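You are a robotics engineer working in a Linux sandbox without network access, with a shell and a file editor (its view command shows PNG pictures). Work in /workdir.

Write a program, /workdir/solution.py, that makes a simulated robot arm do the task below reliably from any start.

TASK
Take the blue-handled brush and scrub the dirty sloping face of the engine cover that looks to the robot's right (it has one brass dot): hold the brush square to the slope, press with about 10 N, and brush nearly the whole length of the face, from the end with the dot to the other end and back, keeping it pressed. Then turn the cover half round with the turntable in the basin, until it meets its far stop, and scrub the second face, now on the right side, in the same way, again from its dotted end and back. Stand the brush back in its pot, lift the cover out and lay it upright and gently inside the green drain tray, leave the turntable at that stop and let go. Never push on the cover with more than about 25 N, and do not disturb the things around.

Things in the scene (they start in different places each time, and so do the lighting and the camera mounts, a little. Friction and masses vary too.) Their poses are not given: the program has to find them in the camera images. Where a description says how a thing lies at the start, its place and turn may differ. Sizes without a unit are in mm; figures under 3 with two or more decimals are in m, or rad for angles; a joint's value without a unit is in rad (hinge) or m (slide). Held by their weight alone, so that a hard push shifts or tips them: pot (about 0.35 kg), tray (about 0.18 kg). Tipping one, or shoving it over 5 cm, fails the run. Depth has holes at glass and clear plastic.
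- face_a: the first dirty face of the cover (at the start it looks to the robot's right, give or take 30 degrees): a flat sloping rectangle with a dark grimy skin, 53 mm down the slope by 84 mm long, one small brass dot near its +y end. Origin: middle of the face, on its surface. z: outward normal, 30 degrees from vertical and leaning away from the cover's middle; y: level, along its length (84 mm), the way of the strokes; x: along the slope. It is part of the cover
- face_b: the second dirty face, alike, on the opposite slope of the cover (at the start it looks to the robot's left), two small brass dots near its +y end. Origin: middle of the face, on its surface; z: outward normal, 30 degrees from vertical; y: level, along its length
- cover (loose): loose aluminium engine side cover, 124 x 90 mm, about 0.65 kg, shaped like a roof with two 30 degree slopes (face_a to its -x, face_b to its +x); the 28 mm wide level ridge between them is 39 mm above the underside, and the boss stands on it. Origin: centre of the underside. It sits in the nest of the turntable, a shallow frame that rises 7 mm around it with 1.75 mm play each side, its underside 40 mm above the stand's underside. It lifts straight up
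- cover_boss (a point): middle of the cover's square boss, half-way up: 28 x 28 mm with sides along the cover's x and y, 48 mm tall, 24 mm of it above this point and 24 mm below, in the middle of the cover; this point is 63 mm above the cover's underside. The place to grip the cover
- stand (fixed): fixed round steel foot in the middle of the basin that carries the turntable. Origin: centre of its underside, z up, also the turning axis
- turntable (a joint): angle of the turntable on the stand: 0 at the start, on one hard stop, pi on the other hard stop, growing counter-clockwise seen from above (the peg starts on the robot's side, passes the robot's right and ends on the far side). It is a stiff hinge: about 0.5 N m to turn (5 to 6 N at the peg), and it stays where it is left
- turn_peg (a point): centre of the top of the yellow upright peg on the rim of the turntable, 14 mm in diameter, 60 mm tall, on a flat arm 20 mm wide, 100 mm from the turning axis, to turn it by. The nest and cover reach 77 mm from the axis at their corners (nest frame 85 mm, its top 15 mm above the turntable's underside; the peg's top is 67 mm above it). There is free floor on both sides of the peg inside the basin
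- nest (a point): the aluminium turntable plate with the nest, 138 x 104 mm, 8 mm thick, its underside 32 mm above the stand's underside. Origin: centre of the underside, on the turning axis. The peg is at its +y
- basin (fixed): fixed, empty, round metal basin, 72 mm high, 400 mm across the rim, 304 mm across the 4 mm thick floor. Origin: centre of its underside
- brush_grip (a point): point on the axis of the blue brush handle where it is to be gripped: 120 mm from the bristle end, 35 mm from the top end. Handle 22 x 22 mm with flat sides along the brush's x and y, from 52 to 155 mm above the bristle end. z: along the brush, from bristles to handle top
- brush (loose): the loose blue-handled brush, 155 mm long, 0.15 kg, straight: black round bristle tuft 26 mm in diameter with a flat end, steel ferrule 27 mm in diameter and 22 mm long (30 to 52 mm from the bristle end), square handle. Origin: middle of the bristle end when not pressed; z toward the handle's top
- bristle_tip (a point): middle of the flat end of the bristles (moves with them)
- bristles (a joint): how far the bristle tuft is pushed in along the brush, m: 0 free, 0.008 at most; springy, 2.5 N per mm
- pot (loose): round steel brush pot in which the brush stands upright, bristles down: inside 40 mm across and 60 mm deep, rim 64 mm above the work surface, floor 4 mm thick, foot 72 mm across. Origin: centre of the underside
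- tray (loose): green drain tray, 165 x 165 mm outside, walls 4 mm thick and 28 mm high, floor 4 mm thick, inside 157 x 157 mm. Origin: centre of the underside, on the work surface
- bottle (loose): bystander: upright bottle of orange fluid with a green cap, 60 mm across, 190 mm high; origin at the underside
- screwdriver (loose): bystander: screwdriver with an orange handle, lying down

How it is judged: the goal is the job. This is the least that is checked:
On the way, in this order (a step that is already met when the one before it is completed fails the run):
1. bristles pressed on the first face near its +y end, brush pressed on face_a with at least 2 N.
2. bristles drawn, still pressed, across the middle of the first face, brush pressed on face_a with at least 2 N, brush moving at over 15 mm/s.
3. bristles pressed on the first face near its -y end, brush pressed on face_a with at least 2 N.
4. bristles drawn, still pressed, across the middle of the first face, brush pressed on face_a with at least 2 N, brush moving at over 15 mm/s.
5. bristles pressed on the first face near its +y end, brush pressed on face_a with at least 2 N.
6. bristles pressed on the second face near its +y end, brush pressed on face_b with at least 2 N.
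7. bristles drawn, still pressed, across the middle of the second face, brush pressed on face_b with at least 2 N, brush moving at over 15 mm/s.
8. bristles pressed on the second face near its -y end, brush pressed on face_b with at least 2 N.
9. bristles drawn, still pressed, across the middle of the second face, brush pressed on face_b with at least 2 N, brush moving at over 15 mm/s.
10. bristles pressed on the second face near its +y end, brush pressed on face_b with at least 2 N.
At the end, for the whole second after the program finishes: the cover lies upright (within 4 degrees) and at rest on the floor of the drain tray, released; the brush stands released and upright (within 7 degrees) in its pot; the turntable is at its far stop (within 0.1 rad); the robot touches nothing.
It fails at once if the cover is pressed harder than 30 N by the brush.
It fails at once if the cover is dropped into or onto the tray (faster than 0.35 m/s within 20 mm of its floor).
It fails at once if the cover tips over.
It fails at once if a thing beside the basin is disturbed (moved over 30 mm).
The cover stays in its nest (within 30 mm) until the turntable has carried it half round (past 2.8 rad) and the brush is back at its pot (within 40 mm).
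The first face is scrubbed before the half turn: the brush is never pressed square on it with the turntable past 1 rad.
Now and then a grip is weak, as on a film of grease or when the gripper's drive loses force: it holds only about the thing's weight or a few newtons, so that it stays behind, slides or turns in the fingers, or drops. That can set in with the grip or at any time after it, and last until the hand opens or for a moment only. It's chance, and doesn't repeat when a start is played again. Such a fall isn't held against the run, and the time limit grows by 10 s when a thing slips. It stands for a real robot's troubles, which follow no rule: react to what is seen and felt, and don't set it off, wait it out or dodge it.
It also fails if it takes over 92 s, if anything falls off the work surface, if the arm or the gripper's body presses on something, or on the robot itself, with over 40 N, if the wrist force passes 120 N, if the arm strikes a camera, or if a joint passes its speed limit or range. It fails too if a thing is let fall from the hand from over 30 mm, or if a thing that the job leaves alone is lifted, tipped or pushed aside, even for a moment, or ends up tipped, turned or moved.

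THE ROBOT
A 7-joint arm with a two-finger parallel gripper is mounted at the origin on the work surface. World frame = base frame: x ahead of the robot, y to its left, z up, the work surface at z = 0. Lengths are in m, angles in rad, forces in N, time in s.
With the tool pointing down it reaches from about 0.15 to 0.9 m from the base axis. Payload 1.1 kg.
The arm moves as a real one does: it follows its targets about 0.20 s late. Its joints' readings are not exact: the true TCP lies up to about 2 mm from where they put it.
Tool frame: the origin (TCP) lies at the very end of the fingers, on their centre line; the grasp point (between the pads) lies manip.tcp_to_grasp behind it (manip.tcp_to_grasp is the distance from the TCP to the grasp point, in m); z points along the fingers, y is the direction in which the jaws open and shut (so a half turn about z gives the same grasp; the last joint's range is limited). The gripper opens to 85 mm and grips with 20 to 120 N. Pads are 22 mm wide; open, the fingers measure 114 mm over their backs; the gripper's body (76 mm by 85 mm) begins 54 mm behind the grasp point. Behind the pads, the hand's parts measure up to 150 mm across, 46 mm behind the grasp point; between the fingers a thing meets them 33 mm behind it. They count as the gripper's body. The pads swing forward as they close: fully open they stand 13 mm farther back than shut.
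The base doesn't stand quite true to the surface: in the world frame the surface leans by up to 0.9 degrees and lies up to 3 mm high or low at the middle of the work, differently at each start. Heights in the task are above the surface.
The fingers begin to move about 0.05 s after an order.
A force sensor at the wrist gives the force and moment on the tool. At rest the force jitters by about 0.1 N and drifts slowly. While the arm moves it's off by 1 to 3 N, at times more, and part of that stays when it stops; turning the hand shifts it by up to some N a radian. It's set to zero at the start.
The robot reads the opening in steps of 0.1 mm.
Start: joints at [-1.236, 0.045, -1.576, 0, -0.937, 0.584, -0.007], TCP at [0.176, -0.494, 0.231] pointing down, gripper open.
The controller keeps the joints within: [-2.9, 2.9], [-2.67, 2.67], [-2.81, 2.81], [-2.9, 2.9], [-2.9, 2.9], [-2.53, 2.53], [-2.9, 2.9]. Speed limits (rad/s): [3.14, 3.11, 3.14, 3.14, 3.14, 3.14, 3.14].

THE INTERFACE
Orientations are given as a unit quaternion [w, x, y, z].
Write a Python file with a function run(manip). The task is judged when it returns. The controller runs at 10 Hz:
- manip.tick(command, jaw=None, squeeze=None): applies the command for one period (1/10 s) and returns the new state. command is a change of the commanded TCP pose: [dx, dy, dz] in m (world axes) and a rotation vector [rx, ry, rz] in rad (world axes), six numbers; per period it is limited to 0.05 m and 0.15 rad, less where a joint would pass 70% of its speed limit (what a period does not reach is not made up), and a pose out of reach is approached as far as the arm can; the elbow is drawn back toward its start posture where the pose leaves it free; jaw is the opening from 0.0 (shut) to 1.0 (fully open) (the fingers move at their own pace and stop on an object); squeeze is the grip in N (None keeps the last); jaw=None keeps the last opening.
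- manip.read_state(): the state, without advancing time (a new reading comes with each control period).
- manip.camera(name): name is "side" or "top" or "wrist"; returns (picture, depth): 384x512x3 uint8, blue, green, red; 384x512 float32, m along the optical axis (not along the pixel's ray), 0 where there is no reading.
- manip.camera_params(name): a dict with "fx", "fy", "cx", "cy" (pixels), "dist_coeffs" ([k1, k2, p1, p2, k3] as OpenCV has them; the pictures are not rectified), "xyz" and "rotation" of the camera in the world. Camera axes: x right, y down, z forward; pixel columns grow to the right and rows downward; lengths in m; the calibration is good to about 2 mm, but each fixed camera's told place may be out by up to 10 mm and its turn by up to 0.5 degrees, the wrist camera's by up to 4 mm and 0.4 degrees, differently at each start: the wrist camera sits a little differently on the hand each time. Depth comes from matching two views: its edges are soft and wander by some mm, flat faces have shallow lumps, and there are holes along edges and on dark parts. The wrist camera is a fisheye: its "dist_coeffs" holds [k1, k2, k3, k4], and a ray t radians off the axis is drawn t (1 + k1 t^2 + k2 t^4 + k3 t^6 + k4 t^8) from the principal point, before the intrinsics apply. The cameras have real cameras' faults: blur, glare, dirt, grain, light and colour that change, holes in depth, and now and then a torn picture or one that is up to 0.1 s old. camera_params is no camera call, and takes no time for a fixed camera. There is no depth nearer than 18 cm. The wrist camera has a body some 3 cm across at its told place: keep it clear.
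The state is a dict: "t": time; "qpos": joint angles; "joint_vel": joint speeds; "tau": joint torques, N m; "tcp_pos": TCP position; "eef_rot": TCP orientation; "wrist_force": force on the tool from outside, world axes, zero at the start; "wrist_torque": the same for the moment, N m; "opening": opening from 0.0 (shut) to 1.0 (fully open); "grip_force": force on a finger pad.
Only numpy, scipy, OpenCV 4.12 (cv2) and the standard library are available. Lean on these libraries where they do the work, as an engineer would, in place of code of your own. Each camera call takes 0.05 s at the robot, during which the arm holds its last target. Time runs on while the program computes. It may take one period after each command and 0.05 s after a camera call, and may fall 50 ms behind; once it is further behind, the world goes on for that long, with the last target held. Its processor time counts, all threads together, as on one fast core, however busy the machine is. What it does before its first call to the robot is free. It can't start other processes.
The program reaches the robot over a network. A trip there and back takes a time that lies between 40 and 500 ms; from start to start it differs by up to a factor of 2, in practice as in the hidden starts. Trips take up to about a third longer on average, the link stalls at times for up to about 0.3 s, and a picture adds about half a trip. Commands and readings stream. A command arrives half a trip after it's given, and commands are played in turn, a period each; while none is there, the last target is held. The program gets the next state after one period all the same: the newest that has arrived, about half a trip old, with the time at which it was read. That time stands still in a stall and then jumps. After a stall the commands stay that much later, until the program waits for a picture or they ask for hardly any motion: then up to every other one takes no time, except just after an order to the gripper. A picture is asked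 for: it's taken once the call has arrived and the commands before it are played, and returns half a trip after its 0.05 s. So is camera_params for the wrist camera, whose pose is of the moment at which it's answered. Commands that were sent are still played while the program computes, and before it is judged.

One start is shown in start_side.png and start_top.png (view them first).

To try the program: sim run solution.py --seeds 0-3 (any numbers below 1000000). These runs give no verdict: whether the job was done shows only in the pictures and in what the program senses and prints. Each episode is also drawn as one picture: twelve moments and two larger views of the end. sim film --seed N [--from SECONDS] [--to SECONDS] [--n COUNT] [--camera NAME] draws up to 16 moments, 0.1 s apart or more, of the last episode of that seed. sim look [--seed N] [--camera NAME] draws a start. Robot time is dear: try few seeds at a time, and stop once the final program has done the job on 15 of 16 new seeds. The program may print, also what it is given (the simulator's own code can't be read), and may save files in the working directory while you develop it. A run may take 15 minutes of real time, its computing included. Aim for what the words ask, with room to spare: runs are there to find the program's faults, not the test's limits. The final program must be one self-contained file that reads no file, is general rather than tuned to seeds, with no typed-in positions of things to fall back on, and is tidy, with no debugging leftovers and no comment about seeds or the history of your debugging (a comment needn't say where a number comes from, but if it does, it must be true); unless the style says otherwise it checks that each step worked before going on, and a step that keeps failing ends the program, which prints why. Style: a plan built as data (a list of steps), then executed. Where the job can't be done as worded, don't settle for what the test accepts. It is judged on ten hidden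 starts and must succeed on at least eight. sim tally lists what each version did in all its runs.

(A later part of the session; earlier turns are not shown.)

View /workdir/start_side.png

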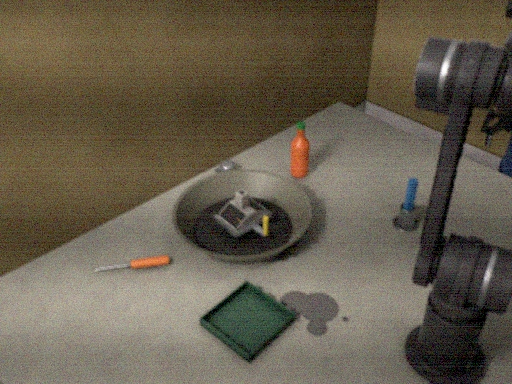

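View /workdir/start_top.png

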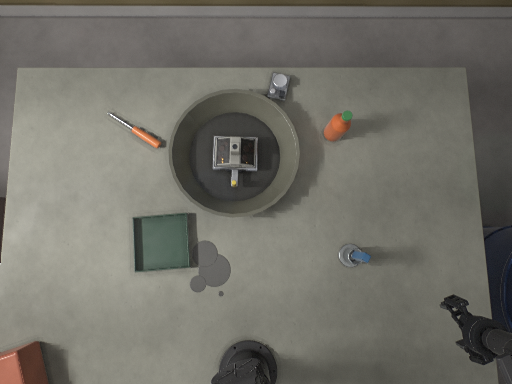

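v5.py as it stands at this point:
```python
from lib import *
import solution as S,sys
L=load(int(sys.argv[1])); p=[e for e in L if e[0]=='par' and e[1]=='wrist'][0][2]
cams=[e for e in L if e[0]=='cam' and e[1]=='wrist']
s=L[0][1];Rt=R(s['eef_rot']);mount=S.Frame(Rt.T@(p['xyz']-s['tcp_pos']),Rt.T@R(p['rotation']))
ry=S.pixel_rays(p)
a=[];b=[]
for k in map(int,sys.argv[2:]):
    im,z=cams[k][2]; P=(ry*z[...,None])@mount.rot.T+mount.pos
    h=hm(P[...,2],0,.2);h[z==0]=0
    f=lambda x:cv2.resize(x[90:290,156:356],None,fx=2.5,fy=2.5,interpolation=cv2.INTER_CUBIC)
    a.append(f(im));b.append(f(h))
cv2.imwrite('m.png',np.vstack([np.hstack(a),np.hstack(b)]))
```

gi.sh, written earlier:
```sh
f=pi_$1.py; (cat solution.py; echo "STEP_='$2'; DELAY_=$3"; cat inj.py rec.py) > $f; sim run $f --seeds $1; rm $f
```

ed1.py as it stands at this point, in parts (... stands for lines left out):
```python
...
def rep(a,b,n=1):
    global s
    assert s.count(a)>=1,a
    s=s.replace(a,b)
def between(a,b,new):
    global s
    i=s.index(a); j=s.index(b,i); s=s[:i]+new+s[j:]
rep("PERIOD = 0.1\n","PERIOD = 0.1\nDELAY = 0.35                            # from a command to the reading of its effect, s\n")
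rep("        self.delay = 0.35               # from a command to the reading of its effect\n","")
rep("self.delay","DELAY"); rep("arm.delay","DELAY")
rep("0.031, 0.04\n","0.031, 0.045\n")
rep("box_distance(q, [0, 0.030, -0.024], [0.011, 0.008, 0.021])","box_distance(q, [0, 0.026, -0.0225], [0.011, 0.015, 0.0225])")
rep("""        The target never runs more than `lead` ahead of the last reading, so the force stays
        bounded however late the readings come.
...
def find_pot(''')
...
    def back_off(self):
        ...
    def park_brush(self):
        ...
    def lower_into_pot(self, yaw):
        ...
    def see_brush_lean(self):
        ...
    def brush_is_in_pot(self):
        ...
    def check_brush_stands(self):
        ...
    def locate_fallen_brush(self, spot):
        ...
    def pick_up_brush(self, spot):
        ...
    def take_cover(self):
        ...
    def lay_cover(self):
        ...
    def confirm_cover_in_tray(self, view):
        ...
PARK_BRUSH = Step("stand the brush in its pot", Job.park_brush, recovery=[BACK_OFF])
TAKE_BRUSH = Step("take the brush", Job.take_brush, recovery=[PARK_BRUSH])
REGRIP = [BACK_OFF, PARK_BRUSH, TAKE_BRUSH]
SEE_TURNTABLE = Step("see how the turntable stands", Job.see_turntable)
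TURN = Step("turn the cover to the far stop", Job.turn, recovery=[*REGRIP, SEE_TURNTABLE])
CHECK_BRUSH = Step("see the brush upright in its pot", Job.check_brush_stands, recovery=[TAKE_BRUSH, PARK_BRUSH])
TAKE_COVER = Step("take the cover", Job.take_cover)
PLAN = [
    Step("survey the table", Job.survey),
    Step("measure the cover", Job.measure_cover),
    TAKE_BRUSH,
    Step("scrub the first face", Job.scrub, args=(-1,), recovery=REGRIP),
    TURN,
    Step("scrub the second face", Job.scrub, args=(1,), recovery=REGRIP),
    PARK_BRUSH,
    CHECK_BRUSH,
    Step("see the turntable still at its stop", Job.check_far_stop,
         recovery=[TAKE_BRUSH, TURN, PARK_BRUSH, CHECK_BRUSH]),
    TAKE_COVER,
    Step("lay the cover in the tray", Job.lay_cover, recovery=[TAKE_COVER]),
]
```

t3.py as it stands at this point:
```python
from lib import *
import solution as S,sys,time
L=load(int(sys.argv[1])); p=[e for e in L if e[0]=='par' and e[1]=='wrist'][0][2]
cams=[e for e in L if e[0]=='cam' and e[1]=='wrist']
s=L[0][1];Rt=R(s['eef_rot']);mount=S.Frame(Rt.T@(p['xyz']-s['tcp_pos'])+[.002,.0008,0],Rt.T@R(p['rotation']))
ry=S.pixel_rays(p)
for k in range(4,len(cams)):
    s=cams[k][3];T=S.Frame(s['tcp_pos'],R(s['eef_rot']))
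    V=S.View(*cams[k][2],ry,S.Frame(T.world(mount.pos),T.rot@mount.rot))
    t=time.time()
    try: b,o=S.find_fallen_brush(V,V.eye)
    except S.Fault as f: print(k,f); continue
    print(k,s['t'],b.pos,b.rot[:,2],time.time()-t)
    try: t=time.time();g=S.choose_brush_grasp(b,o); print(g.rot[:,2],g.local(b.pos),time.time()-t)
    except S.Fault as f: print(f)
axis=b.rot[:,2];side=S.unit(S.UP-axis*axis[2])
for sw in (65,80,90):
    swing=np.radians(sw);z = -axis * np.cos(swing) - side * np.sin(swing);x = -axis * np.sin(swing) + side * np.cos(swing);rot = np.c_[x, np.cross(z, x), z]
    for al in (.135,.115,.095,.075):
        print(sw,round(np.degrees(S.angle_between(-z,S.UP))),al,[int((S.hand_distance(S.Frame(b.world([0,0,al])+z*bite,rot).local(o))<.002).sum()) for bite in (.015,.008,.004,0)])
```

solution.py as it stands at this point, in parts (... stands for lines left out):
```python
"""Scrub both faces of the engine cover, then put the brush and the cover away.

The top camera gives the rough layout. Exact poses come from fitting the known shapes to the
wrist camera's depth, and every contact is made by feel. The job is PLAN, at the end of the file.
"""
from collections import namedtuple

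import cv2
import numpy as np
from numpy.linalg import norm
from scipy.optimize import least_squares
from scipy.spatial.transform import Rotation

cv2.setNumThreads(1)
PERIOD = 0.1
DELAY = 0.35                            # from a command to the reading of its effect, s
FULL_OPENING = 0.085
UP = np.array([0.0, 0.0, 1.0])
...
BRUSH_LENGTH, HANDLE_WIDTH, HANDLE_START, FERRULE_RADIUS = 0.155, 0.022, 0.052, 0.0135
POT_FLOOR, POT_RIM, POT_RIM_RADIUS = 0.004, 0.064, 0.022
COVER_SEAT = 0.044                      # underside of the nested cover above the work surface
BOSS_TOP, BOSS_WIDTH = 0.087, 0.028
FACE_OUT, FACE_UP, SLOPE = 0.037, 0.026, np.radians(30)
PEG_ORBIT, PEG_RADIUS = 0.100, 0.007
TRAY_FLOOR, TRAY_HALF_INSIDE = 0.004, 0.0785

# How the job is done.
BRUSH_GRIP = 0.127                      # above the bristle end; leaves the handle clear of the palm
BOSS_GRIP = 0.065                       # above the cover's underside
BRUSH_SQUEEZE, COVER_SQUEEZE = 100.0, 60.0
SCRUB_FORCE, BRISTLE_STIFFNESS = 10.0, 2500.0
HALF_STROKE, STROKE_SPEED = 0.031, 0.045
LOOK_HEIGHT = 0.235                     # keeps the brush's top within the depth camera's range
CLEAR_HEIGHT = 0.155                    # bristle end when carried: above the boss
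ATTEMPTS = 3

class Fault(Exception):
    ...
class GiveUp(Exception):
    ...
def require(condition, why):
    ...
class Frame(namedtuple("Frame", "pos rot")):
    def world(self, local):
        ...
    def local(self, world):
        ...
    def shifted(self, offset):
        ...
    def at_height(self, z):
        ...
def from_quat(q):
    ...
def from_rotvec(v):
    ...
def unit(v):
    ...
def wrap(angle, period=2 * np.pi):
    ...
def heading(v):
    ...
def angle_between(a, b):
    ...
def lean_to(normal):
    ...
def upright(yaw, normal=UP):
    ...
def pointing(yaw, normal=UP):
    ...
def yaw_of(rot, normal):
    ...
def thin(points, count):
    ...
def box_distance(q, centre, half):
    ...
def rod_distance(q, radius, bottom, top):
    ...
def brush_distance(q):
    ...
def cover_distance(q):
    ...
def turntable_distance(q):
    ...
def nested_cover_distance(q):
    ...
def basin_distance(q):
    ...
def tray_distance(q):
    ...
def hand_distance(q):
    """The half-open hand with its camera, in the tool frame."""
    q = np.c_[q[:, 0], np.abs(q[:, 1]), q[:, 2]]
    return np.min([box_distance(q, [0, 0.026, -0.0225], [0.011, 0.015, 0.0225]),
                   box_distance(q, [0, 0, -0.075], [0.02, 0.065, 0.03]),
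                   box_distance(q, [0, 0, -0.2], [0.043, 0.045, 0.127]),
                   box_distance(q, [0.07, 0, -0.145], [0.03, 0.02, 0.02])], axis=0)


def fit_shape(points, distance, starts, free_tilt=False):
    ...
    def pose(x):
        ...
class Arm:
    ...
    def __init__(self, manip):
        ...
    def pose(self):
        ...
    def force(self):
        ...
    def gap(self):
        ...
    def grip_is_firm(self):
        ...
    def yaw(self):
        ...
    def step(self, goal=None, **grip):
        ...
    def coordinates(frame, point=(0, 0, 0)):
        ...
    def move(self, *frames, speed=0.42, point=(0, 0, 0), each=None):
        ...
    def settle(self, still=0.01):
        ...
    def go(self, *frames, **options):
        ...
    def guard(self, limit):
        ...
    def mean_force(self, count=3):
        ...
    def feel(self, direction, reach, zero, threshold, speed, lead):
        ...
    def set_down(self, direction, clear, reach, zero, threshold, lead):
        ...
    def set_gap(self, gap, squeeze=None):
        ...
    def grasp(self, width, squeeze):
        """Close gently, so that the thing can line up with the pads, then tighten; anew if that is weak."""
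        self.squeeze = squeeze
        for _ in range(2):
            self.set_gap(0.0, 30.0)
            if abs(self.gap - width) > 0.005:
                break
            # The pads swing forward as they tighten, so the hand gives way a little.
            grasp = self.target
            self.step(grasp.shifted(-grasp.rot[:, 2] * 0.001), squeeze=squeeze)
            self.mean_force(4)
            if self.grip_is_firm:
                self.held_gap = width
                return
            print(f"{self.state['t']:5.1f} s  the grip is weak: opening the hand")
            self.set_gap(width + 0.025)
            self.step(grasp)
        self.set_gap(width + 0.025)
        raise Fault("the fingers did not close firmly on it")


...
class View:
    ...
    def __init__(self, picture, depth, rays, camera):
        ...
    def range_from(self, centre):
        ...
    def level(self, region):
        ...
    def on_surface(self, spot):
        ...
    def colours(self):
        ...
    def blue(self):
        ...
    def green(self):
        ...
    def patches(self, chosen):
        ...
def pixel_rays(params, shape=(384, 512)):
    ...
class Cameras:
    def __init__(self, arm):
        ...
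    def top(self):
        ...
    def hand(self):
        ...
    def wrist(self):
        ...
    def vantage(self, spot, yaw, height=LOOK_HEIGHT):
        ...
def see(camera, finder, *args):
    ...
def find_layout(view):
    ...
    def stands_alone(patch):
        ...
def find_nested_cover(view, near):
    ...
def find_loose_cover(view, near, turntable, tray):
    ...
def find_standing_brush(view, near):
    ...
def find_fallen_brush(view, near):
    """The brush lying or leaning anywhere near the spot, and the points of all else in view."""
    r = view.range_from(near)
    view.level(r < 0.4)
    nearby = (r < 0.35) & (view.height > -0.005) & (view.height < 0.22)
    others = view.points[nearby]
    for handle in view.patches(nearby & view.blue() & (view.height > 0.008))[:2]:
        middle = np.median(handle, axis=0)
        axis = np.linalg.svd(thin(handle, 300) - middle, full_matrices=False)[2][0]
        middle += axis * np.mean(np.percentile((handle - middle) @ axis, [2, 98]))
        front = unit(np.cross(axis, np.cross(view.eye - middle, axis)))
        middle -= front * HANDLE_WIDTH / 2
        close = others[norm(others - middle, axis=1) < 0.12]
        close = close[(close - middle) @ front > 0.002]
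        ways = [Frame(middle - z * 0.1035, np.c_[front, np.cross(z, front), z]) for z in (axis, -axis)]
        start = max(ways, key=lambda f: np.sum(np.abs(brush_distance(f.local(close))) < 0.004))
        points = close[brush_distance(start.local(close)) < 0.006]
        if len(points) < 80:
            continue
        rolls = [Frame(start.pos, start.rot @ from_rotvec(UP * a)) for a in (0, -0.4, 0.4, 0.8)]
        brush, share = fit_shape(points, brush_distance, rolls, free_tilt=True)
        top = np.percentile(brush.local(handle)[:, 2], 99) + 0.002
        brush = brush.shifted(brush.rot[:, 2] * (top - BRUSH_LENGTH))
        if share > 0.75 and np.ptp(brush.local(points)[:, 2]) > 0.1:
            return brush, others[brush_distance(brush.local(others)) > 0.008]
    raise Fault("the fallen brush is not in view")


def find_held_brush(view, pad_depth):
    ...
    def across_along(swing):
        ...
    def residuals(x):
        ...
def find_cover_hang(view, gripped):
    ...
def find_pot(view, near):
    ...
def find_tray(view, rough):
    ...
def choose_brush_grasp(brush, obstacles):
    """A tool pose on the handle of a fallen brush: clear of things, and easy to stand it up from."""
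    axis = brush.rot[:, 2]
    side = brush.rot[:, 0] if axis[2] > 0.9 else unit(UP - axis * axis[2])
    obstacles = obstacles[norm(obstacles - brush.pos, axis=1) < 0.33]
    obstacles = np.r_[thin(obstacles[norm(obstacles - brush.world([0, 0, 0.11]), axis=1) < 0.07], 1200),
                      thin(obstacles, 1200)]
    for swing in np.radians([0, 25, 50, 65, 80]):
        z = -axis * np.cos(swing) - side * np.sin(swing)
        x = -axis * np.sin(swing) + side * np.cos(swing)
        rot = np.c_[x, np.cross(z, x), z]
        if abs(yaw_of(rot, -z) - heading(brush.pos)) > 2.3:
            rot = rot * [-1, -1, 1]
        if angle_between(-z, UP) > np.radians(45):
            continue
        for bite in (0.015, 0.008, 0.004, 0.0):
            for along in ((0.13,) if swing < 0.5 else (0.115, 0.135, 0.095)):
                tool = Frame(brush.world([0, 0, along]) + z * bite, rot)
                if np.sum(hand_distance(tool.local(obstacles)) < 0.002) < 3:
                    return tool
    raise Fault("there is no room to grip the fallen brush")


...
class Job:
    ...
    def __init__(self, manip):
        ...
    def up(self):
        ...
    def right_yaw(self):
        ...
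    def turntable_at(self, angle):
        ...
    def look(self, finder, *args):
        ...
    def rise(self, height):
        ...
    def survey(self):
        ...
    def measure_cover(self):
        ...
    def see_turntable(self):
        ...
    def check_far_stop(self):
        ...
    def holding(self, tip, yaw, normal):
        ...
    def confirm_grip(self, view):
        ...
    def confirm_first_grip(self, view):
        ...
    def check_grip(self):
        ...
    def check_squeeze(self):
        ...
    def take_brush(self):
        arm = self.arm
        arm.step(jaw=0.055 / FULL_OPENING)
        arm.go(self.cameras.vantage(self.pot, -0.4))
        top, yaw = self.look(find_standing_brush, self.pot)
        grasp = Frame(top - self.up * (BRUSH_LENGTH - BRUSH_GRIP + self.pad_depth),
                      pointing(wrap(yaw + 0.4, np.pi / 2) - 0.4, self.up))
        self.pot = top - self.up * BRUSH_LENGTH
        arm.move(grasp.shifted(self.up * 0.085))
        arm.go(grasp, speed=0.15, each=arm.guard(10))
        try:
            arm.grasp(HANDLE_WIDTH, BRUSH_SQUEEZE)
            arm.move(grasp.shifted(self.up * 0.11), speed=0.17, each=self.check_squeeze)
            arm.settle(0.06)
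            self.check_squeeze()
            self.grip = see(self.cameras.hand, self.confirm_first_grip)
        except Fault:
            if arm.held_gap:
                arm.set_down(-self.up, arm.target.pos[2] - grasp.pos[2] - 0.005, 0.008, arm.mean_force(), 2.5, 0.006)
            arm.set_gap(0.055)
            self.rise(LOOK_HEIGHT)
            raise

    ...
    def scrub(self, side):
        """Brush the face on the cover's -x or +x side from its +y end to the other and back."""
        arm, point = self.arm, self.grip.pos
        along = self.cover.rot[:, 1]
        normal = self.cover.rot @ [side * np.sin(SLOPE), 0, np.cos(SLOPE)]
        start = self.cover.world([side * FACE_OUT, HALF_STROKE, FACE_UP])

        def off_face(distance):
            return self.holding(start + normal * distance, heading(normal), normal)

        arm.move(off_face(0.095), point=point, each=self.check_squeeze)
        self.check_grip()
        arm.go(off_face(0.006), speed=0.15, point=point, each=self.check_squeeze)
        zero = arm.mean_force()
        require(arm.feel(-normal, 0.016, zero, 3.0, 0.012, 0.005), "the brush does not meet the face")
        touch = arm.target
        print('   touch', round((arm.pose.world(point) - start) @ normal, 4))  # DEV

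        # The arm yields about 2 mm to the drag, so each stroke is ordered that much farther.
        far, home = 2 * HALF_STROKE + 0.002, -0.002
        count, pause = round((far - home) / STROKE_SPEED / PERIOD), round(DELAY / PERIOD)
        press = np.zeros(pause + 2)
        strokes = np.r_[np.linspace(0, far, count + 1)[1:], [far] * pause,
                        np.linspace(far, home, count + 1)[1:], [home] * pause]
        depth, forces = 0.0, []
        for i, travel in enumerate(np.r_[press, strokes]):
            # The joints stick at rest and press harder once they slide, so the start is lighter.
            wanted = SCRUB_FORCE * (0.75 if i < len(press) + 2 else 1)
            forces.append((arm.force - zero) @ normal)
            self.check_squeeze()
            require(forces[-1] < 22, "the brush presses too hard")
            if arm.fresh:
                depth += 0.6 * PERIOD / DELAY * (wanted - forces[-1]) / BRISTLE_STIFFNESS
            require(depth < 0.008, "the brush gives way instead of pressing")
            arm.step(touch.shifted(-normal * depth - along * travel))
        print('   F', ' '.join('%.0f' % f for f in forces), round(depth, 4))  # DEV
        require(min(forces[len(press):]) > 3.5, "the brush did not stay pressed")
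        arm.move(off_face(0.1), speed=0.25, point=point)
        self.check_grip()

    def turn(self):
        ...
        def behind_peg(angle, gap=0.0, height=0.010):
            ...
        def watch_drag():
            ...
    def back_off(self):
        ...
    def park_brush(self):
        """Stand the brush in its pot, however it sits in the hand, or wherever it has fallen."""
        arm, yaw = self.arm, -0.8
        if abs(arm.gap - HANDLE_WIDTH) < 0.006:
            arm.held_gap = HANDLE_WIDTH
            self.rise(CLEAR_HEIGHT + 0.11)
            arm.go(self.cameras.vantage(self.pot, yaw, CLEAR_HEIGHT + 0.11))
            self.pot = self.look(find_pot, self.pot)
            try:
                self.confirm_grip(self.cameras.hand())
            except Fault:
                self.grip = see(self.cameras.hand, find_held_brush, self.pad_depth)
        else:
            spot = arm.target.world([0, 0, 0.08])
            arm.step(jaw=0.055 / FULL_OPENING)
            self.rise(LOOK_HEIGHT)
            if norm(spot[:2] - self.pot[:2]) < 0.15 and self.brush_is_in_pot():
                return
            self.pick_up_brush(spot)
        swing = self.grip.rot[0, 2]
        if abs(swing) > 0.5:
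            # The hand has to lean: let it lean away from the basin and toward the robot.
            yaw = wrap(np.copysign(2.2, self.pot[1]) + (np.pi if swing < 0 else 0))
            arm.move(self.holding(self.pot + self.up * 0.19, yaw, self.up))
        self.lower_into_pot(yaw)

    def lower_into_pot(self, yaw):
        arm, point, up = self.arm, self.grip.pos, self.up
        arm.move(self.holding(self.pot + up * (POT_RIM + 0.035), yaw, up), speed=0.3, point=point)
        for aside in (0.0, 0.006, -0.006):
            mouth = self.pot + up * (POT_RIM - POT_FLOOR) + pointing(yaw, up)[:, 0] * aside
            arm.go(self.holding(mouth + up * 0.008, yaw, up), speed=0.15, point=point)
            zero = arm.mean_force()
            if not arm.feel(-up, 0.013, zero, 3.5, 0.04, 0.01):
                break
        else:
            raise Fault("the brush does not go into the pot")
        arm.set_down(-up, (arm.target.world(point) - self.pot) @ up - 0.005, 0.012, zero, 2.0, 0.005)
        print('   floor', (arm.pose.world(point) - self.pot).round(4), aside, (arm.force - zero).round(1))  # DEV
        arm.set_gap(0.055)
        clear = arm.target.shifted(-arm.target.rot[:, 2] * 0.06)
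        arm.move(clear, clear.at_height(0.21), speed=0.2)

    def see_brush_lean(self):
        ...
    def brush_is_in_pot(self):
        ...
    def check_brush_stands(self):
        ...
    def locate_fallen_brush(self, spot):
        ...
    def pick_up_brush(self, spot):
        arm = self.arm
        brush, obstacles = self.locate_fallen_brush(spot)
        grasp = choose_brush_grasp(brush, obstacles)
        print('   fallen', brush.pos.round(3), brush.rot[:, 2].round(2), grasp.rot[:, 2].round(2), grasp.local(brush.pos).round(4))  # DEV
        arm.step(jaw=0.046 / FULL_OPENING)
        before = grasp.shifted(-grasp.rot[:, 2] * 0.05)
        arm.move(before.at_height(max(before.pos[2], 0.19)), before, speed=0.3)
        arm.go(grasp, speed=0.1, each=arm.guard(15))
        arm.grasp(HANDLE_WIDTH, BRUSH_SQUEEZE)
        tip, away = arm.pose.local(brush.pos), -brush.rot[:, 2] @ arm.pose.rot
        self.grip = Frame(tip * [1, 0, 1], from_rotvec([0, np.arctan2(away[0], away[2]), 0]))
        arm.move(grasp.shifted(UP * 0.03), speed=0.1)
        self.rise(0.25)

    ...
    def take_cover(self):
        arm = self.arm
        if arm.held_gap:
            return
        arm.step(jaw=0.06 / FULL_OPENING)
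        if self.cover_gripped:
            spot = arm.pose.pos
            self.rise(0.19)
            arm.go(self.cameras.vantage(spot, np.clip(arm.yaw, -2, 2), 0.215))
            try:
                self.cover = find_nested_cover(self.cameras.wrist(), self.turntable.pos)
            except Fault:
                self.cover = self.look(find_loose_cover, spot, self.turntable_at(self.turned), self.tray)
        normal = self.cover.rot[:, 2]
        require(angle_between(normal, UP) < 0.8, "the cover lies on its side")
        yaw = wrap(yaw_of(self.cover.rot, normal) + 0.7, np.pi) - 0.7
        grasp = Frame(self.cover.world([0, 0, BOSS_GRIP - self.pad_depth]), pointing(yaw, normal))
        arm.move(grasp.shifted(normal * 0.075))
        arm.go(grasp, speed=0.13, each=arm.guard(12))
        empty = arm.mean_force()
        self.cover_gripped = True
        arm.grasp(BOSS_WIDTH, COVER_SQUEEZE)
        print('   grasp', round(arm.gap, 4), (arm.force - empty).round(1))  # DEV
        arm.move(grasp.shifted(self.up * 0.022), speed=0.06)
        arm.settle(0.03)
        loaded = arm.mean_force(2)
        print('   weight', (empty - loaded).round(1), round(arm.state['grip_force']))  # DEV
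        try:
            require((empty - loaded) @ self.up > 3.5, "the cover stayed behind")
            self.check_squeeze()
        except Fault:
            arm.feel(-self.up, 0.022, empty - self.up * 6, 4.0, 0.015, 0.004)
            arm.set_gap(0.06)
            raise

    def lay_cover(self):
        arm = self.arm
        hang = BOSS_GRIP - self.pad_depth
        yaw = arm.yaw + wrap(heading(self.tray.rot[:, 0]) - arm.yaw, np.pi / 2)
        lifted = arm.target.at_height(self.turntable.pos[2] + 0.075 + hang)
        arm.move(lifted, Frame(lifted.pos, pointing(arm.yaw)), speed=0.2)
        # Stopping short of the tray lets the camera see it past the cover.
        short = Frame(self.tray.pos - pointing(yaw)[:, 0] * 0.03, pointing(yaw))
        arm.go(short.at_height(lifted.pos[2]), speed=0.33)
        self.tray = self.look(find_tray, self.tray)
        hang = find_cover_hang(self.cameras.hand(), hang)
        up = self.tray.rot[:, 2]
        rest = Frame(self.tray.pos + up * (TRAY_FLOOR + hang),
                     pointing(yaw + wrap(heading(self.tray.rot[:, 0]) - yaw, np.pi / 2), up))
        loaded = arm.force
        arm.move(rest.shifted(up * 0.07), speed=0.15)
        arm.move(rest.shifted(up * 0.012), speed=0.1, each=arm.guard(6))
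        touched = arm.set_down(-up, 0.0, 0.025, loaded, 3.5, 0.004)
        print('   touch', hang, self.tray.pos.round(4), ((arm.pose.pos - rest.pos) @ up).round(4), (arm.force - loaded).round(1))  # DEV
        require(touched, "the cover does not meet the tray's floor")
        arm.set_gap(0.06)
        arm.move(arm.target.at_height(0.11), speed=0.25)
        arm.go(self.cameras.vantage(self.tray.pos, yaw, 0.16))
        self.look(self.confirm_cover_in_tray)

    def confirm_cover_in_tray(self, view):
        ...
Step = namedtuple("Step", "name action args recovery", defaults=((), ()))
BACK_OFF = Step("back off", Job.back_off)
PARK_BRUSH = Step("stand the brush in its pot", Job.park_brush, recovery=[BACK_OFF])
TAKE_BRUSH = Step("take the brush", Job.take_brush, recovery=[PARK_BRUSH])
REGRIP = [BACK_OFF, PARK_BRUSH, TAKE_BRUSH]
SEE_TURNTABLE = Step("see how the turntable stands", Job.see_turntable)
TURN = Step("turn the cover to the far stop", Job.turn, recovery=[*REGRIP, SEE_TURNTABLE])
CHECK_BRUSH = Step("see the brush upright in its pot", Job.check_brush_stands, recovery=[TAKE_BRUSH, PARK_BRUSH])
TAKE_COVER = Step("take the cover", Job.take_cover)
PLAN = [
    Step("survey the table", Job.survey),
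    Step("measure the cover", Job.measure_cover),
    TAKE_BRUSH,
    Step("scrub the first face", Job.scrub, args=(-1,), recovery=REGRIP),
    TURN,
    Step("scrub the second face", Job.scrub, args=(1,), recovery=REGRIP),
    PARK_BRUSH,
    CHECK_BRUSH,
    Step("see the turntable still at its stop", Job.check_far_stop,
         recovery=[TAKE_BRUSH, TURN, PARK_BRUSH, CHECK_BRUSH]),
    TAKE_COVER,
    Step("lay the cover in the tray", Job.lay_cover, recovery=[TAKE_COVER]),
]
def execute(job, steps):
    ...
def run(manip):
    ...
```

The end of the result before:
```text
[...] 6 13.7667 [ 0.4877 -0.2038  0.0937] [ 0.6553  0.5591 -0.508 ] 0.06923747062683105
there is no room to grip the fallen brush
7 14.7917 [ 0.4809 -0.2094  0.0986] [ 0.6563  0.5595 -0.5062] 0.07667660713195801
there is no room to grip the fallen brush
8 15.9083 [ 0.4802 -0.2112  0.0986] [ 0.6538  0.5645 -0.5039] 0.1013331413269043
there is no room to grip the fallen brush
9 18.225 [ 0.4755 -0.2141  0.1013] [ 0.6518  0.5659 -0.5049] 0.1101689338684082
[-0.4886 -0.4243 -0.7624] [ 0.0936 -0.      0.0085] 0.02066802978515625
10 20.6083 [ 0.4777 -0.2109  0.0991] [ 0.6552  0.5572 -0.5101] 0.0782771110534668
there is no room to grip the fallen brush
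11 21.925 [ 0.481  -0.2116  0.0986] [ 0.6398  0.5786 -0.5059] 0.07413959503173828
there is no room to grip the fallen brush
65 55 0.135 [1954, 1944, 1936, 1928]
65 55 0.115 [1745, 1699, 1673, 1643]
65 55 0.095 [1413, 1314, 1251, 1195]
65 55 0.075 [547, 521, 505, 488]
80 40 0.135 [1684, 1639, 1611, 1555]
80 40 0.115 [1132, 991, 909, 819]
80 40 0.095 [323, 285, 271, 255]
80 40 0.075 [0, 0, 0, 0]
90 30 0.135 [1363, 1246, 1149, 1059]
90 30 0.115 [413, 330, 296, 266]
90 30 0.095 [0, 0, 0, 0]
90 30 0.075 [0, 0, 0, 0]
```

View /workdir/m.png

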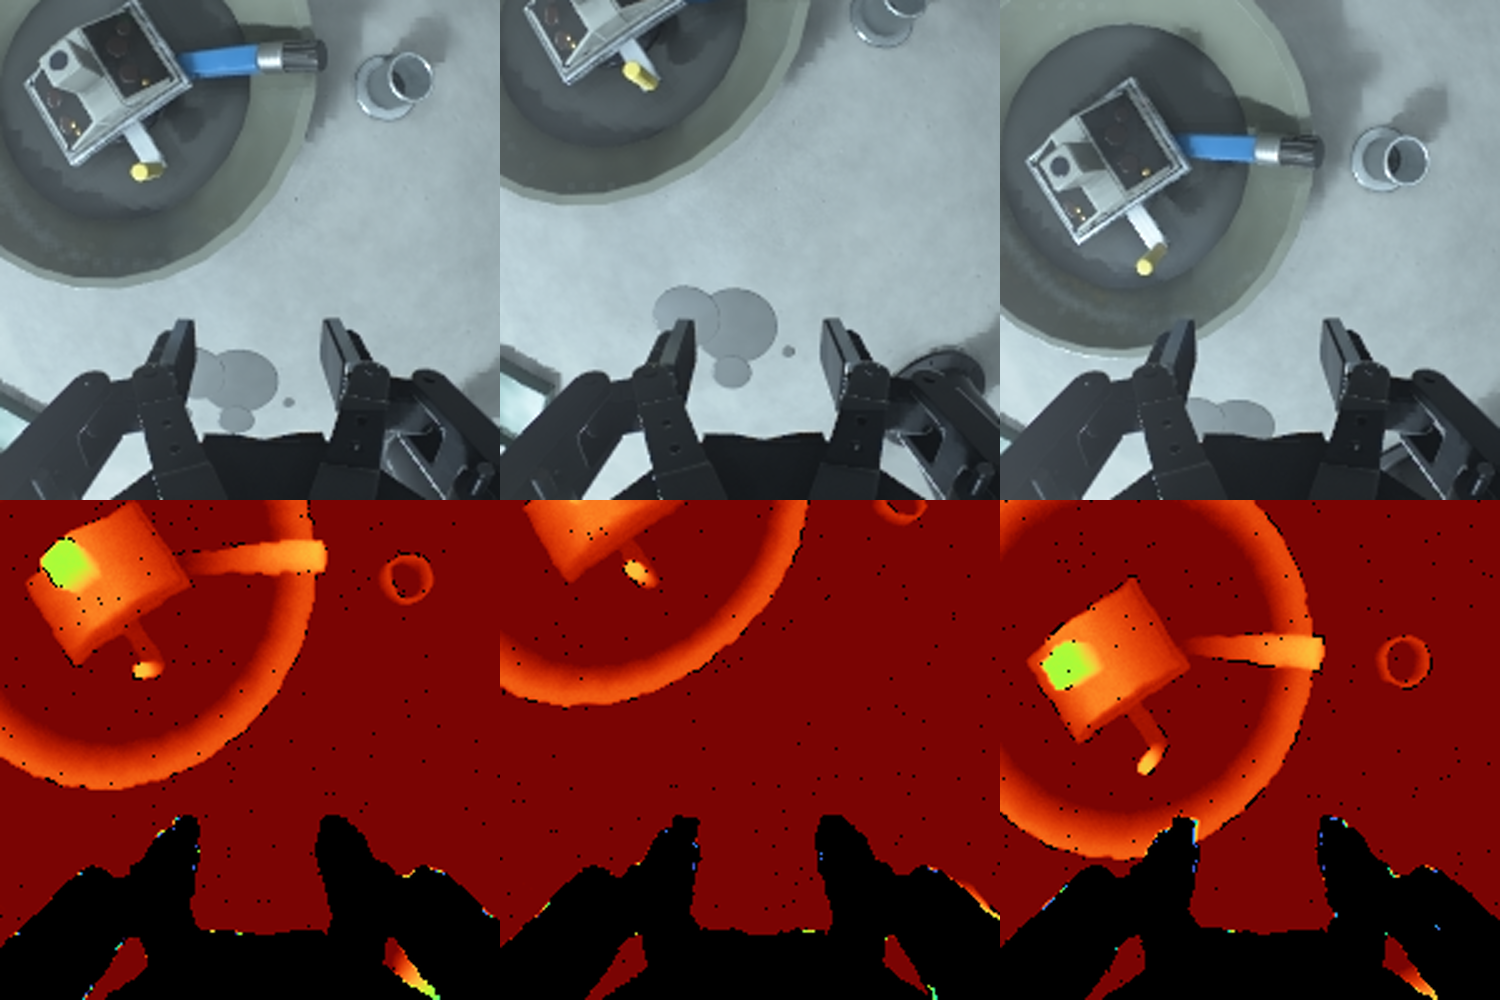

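```bash
cd /workdir; cat > ed3.py <<'E'
exec(open('ed1.py').read().split('rep("PERIOD')[0])
rep("""        top = np.percentile(brush.local(handle)[:, 2], 99) + 0.002
        brush = brush.shifted(brush.rot[:, 2] * (top - BRUSH_LENGTH))
""","""        blue_end = np.percentile(brush.local(handle)[:, 2], 2) - 0.001
        brush = brush.shifted(brush.rot[:, 2] * (blue_end - HANDLE_START))
""")
between("    for swing in np.radians([0, 25","    raise Fault(\"there is no room",'''    # A hand that will be level when the brush stands needs its camera on top: a negative swing.
    for swing, flip in [*product((0, 25, 50, 65), (1, -1)), (80, -1), (80, 1), (90, -1)]:
        sin, cos = np.sin(np.radians(swing)), np.cos(np.radians(swing))
        z, x = -axis * cos - side * sin, flip * (side * cos - axis * sin)
        rot = np.c_[x, np.cross(z, x), z]
        if angle_between(-z, UP) > np.radians(45) or abs(yaw_of(rot, -z) - heading(brush.pos)) > 2.5:
            continue
        for bite, along in product((0.015, 0.008, 0.004, 0.0), (0.13,) if swing < 30 else (0.115, 0.135, 0.095)):
            tool = Frame(brush.world([0, 0, along]) + z * bite, rot)
            if np.sum(hand_distance(tool.local(obstacles)) < 0.002) < 3:
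                return tool
''')
rep("from collections import namedtuple\n","from collections import namedtuple\nfrom itertools import product\n")
rep("arm.move(self.holding(self.pot + self.up * 0.19, yaw, self.up))","arm.go(self.holding(self.pot + self.up * 0.17, yaw, self.up))")
rep("arm.go(off_face(0.006)","arm.go(off_face(0.008)")
rep("arm.feel(-normal, 0.016,","arm.feel(-normal, 0.018,")
open('solution.py','w').write(s)
E
python3 ed3.py; python3 t3.py 8 | head -16; sh gi.sh 7 "first face" 4
```

```text
4 13.5333 [ 0.4857 -0.2049  0.0947] [ 0.6601  0.5568 -0.5043] 0.08099937438964844
there is no room to grip the fallen brush
5 13.65 [ 0.4869 -0.2036  0.0942] [ 0.6598  0.5506 -0.5113] 0.08412456512451172
there is no room to grip the fallen brush
6 13.7667 [ 0.4873 -0.2042  0.094 ] [ 0.6553  0.5591 -0.508 ] 0.06632757186889648
there is no room to grip the fallen brush
7 14.7917 [ 0.4877 -0.2036  0.0933] [ 0.6563  0.5595 -0.5062] 0.06863713264465332
there is no room to grip the fallen brush
8 15.9083 [ 0.4886 -0.2039  0.0921] [ 0.6538  0.5645 -0.5039] 0.09874653816223145
there is no room to grip the fallen brush
9 18.225 [ 0.4878 -0.2034  0.0918] [ 0.6518  0.5659 -0.5049] 0.1054227352142334
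there is no room to grip the fallen brush
10 20.6083 [ 0.488  -0.2021  0.0911] [ 0.6552  0.5572 -0.5101] 0.07547426223754883
there is no room to grip the fallen brush
11 21.925 [ 0.4888 -0.2045  0.0924] [ 0.6398  0.5786 -0.5059] 0.086334228515625
there is no room to grip the fallen brush
seed 7: ran (24.81 s, 0.09 s of it while the program computed)
  peaks (forces smoothed over 0.04 s; joint_speed as a share of its limit): {'wrist_N': 2.17, 'joint_speed': 0.45}
  printed:
      0.0 s  done: survey the table
       offset [0.00205831 0.00078287] [-0.00625947  0.00435376] [ 0.62374053 -0.06564624  0.04604714] -1.825310307923568 [ 0.41051116 -0.25937672] [0.45421556 0.45311647 0.        ]
      4.9 s  done: measure the cover
      9.1 s  the grip is weak: opening the hand
       grip [0.     0.     0.1056] -0.009 -0.0027
     11.7 s  done: take the brush
       INJECT
     12.4 s  failed to scrub the first face: the grip has lost its force
     13.2 s  done: back off
     17.4 s  failed to stand the brush in its pot: there is no room to grip the fallen brush
     18.2 s  done: back off
     19.8 s  failed to stand the brush in its pot: there is no room to grip the fallen brush
     20.6 s  done: back off
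     23.4 s  failed to stand the brush in its pot: there is no room to grip the fallen brush
    stopped: could not stand the brush in its pot: there is no room to grip the fallen brush
    log 10
seed 7 drawn, picture: /workdir/pics/film_12_7.png
1 run
```

```bash
cd /workdir; sh gi.sh 2 "first face" 4 | grep -v "held\|offset"; sh gi.sh 9 "second face" 45 | grep -v "held\|offset"
```

```text
seed 2: ran (92.7 s, 0.22 s of it while the program computed)
  peaks (forces smoothed over 0.04 s; joint_speed as a share of its limit): {'wrist_N': 12.25, 'joint_speed': 0.46}
  printed:
      0.0 s  done: survey the table
      5.0 s  done: measure the cover
       grip [0.0003 0.     0.1116] -0.015 0.0033
     11.2 s  done: take the brush
       INJECT
     11.7 s  failed to scrub the first face: the grip has lost its force
     12.4 s  done: back off
       fallen [0.537 0.337 0.019] [ 0.9  -0.44 -0.03] [-0.6   0.29 -0.74] [ 0.0881 -0.      0.0739]
       floor [ 0.0001 -0.0002  0.0034] 0.0 [-0.2 -1.1 -0.1]
     31.7 s  done: stand the brush in its pot
     37.7 s  the grip is weak: opening the hand
       grip [1.000e-04 0.000e+00 1.102e-01] -0.012 0.0019
     40.2 s  done: take the brush
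       touch -0.0002
       F 4 6 7 8 8 8 8 10 13 13 13 12 12 12 11 11 11 11 11 10 10 11 10 10 10 10 10 10 10 11 11 11 11 10 10 10 10 10 10 10 10 -0.0014
     49.1 s  done: scrub the first face
       stop True 5.3 6.4 0.001
       turned 3.146951359507434 [-0.0017 -0.001  -0.0003]
     59.2 s  done: turn the cover to the far stop
       touch -0.0
       F 4 5 7 8 8 8 9 11 12 12 11 11 11 11 11 10 10 10 10 10 10 10 10 10 10 10 10 10 10 10 10 10 10 10 10 10 10 10 10 10 10 -0.0004
     67.5 s  done: scrub the second face
       floor [ 0.0005 -0.0002 -0.0027] 0.0 [-0.8 -1.   5.6]
     76.2 s  done: stand the brush in its pot
       lean [ 0.0002  0.0005 -0.0015]
     77.4 s  done: see the brush upright in its pot
       turned 3.1354896695431194 [-0.0003  0.0016 -0.0006]
     79.5 s  done: see the turntable still at its stop
       grasp 0.0273 [-0.8 -0.3  8.5]
       weight [-0.1 -0.3  7.5] 60
     83.4 s  done: take the cover
       touch 0.0463 [ 0.4781 -0.3659 -0.0039] 0.0002 [-2.   1.5 10.7]
       corners [[-0.062, -0.047, 0.003], [-0.062, 0.043, 0.004], [0.062, -0.046, 0.003], [0.062, 0.044, 0.004]]
     91.3 s  done: lay the cover in the tray
    log 11
seed 2 drawn, picture: /workdir/pics/film_13_2.png
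1 run
seed 9: ran (46.59 s, 0.12 s of it while the program computed)
  peaks (forces smoothed over 0.04 s; joint_speed as a share of its limit): {'wrist_N': 13.58, 'joint_speed': 0.5}
  printed:
      0.0 s  done: survey the table
      5.0 s  done: measure the cover
       grip [0.     0.     0.1116] -0.007 0.0033
     11.1 s  done: take the brush
       touch 0.0002
       F 4 5 6 8 8 8 8 9 8 7 8 8 9 9 9 9 9 9 9 9 9 9 10 10 10 10 12 12 11 11 11 11 11 11 11 10 10 10 11 10 10 0.0008
     19.8 s  done: scrub the first face
       stop True 5.1 6.6 0.0004
       turned 3.1554564757808787 [ 0.001  -0.0016 -0.0001]
     30.2 s  done: turn the cover to the far stop
       touch 0.0004
       INJECT
     35.0 s  failed to scrub the second face: the grip has lost its force
     36.1 s  done: back off
     38.2 s  failed to stand the brush in its pot: there is no room to grip the fallen brush
     39.0 s  done: back off
     41.7 s  failed to stand the brush in its pot: there is no room to grip the fallen brush
     42.5 s  done: back off
     45.2 s  failed to stand the brush in its pot: there is no room to grip the fallen brush
    stopped: could not stand the brush in its pot: there is no room to grip the fallen brush
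    log 12
seed 9 drawn, picture: /workdir/pics/film_14_9.png
1 run
```

```bash
cd /workdir; sim film --seed 2 --from 11 --to 36 --n 16; sed -i 's/range(4,len(cams))/range(len(cams)-3,len(cams))/; s/for sw in (65,80,90)/for sw in (25,50,65,80,90)/' t3.py; python3 t3.py 12;  python3 v5.py 12 -3 -2 -1; ls -t pics | head -1
```

View /workdir/m.png

```text
picture: /workdir/pics/part_2_2.png
11 41.6667 [ 0.7201 -0.1448  0.0184] [-0.9838  0.1789 -0.0073] 0.09531569480895996
there is no room to grip the fallen brush
12 43.975 [ 0.7198 -0.1429  0.0186] [-0.9909  0.1344 -0.0092] 0.11686372756958008
there is no room to grip the fallen brush
13 45.1917 [ 0.7201 -0.145   0.018 ] [-0.9847  0.1743 -0.004 ] 0.08800506591796875
there is no room to grip the fallen brush
25 65 0.135 [1621, 1516, 1451, 1392]
25 65 0.115 [1498, 1387, 1320, 1257]
25 65 0.095 [1280, 1140, 1061, 995]
25 65 0.075 [1120, 982, 892, 823]
50 40 0.135 [124, 71, 47, 31]
50 40 0.115 [170, 99, 69, 50]
50 40 0.095 [421, 337, 290, 255]
50 40 0.075 [713, 640, 589, 551]
65 25 0.135 [146, 73, 32, 23]
65 25 0.115 [356, 260, 216, 203]
65 25 0.095 [638, 540, 491, 454]
65 25 0.075 [869, 768, 714, 680]
80 10 0.135 [297, 172, 132, 125]
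80 10 0.115 [565, 452, 412, 382]
80 10 0.095 [784, 651, 614, 570]
80 10 0.075 [868, 708, 647, 603]
90 0 0.135 [482, 318, 288, 277]
90 0 0.115 [691, 543, 531, 503]
90 0 0.095 [815, 633, 596, 570]
90 0 0.075 [759, 557, 543, 524]
part_2_2.png
```

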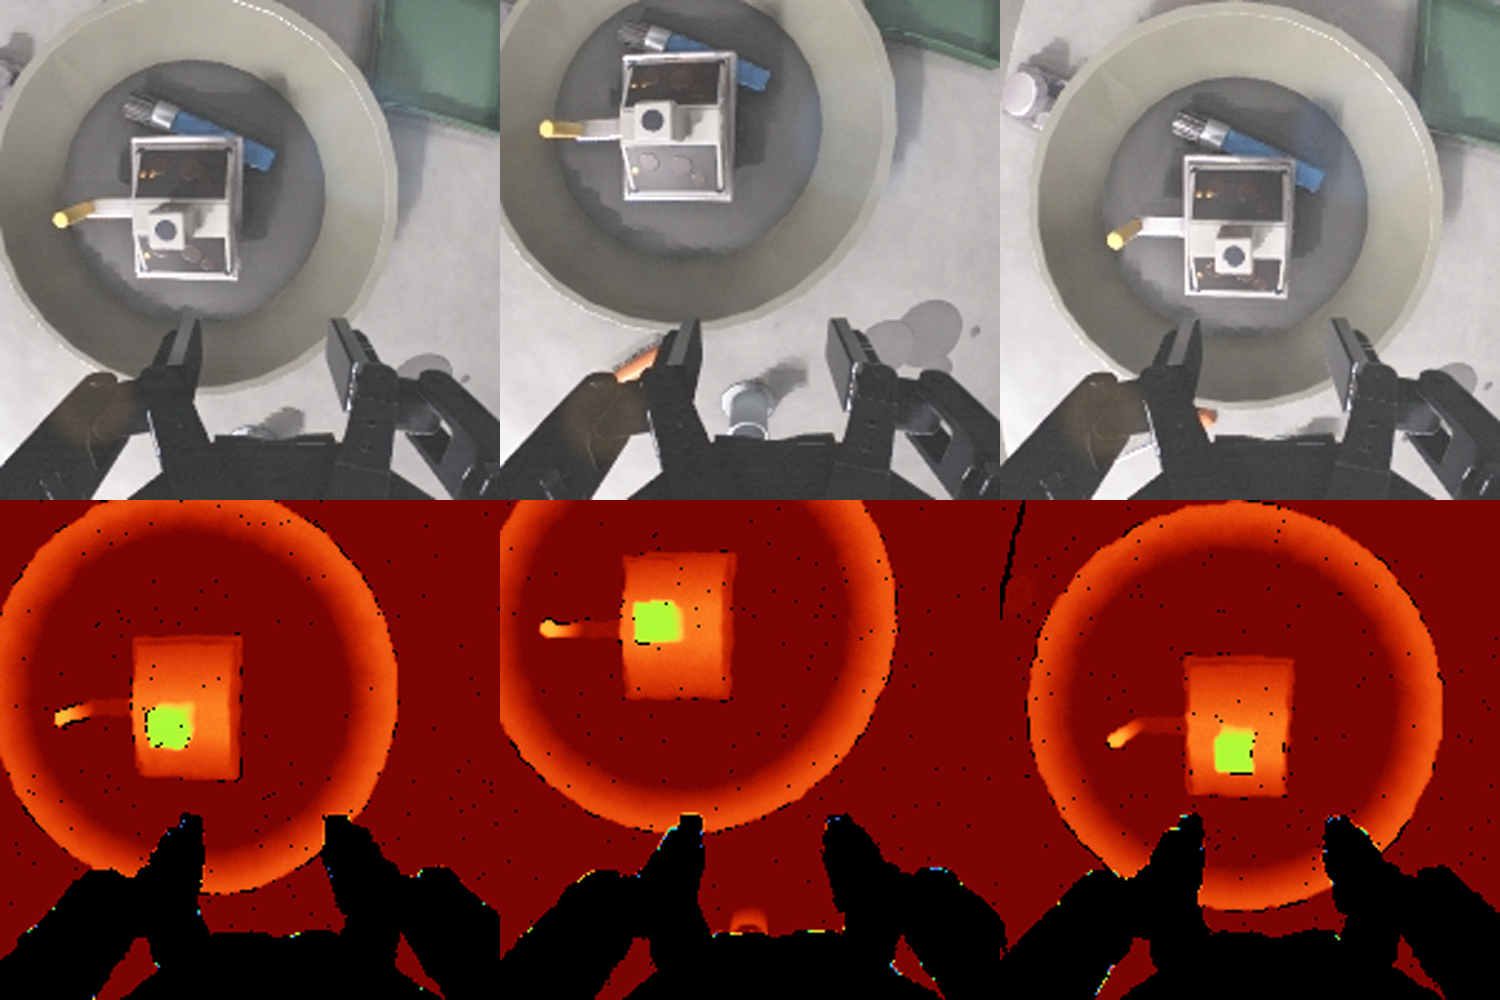

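View /workdir/pics/part_2_2.png

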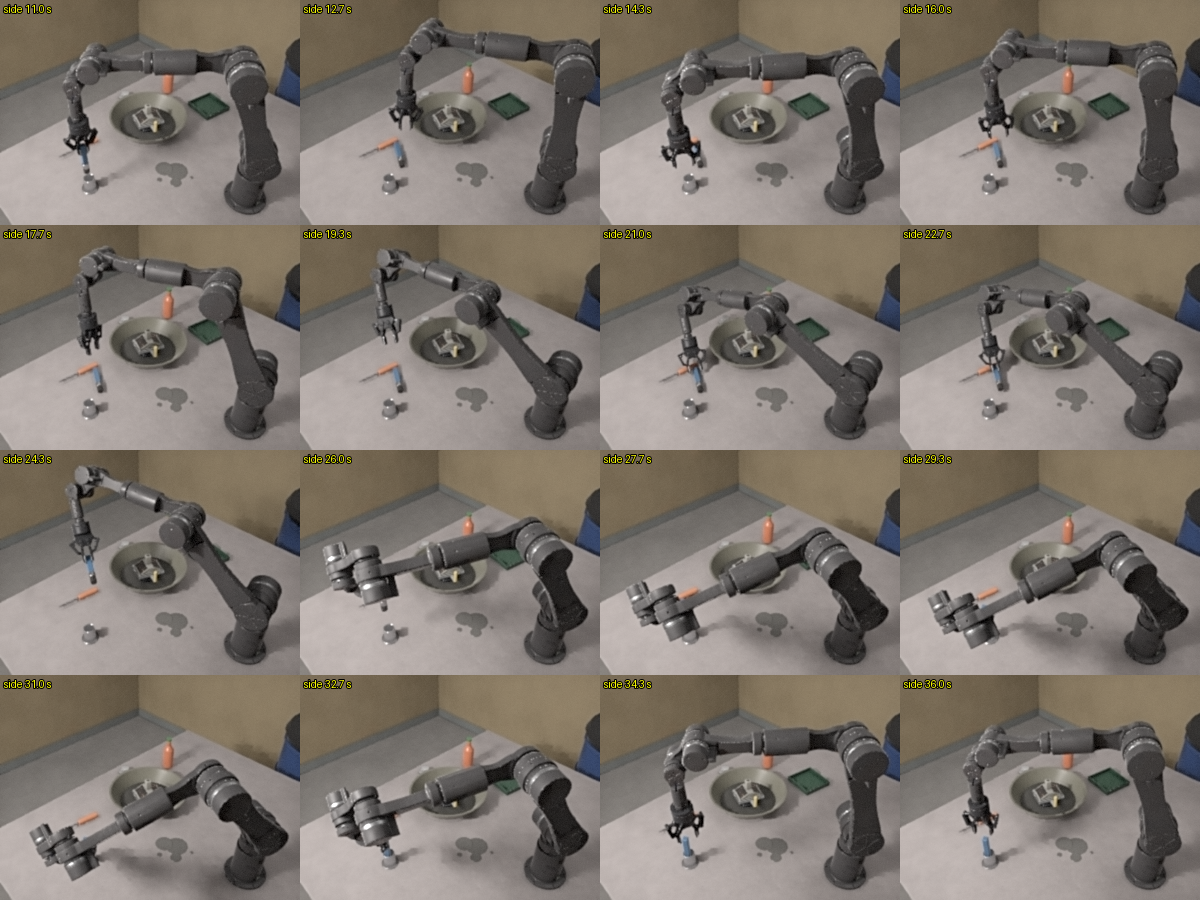

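```bash
cd /workdir; cat > ed4.py <<'E'
exec(open('ed1.py').read().split('rep("PERIOD')[0])
rep("box_distance(q, [0, 0.026, -0.0225], [0.011, 0.015, 0.0225])","box_distance(q, [0, 0.022, -0.0225], [0.011, 0.011, 0.0225])")
rep('"""The half-open hand with its camera, in the tool frame."""','"""The hand, open by NARROW_GAP, with its camera, in the tool frame."""')
rep("arm.step(jaw=0.046 / FULL_OPENING)","arm.step(jaw=NARROW_GAP / FULL_OPENING)")
rep("BRUSH_SQUEEZE, COVER_SQUEEZE =","OPEN_GAP, NARROW_GAP = 0.058, 0.036     # the narrow one is for a fallen brush\nBRUSH_SQUEEZE, COVER_SQUEEZE =")
rep("jaw=0.055 /","jaw=OPEN_GAP /");rep("jaw=0.06 /","jaw=OPEN_GAP /");rep("set_gap(0.055)","set_gap(OPEN_GAP)");rep("set_gap(0.06)","set_gap(OPEN_GAP)")
rep("self.set_gap(width + 0.025)","self.set_gap(was_open)")
rep("        self.squeeze = squeeze\n","        self.squeeze, was_open = squeeze, self.gap\n")
between("    # A hand that will be level","    raise Fault(\"there is no room",'''    # A hand that will be level when the brush stands needs its camera on top: it must be flipped.
    swings = [*product((0, 25, 50, 65), (1, -1)), (80, -1), (80, 1), (90, -1)]
    for skew, (swing, flip) in product((0, 0.2, -0.2), swings):
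        sin, cos = np.sin(np.radians(swing)), np.cos(np.radians(swing))
        z, x = -axis * cos - side * sin, flip * (side * cos - axis * sin)
        rot = from_rotvec(side * skew) @ np.c_[x, np.cross(z, x), z]
        back = -rot[:, 2]
        if angle_between(back, UP) > np.radians(45) or abs(yaw_of(rot, back) - heading(brush.pos)) > 2.5:
            continue
        places = (0.13,) if swing < 30 else (0.115, 0.13, 0.143, 0.095)
        for bite, along in product((0.015, 0.008, 0.004, 0.0), places):
            tool = Frame(brush.world([0, 0, along]) - back * bite, rot)
            if np.sum(hand_distance(tool.local(obstacles)) < 0.001) < 3:
                return tool
''')
open('solution.py','w').write(s)
E
python3 ed4.py; python3 t3.py 12 | head -6;  python3 t3.py 10 | head -6
```

```text
11 41.6667 [ 0.7201 -0.1448  0.0184] [-0.9838  0.1789 -0.0073] 0.10722804069519043
[ 0.4291  0.0073 -0.9032] [0.127  0.0284 0.0592] 0.17766737937927246
12 43.975 [ 0.7198 -0.1429  0.0186] [-0.9909  0.1344 -0.0092] 0.14134812355041504
[ 0.427  -0.0579 -0.9024] [0.1296 0.     0.0564] 0.06548500061035156
13 45.1917 [ 0.7201 -0.145   0.018 ] [-0.9847  0.1743 -0.004 ] 0.0997934341430664
[ 0.636  -0.1125 -0.7635] [0.1095 0.     0.0919] 0.03948545455932617
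9 19.7667 [ 0.4899 -0.2089  0.0946] [ 0.5319  0.6588 -0.532 ] 0.08756613731384277
there is no room to grip the fallen brush
10 22.0833 [ 0.4886 -0.2078  0.0936] [ 0.5422  0.6549 -0.5264] 0.11468648910522461
there is no room to grip the fallen brush
11 23.4 [ 0.4893 -0.2109  0.0956] [ 0.5331  0.662  -0.5269] 0.06831145286560059
there is no room to grip the fallen brush
```

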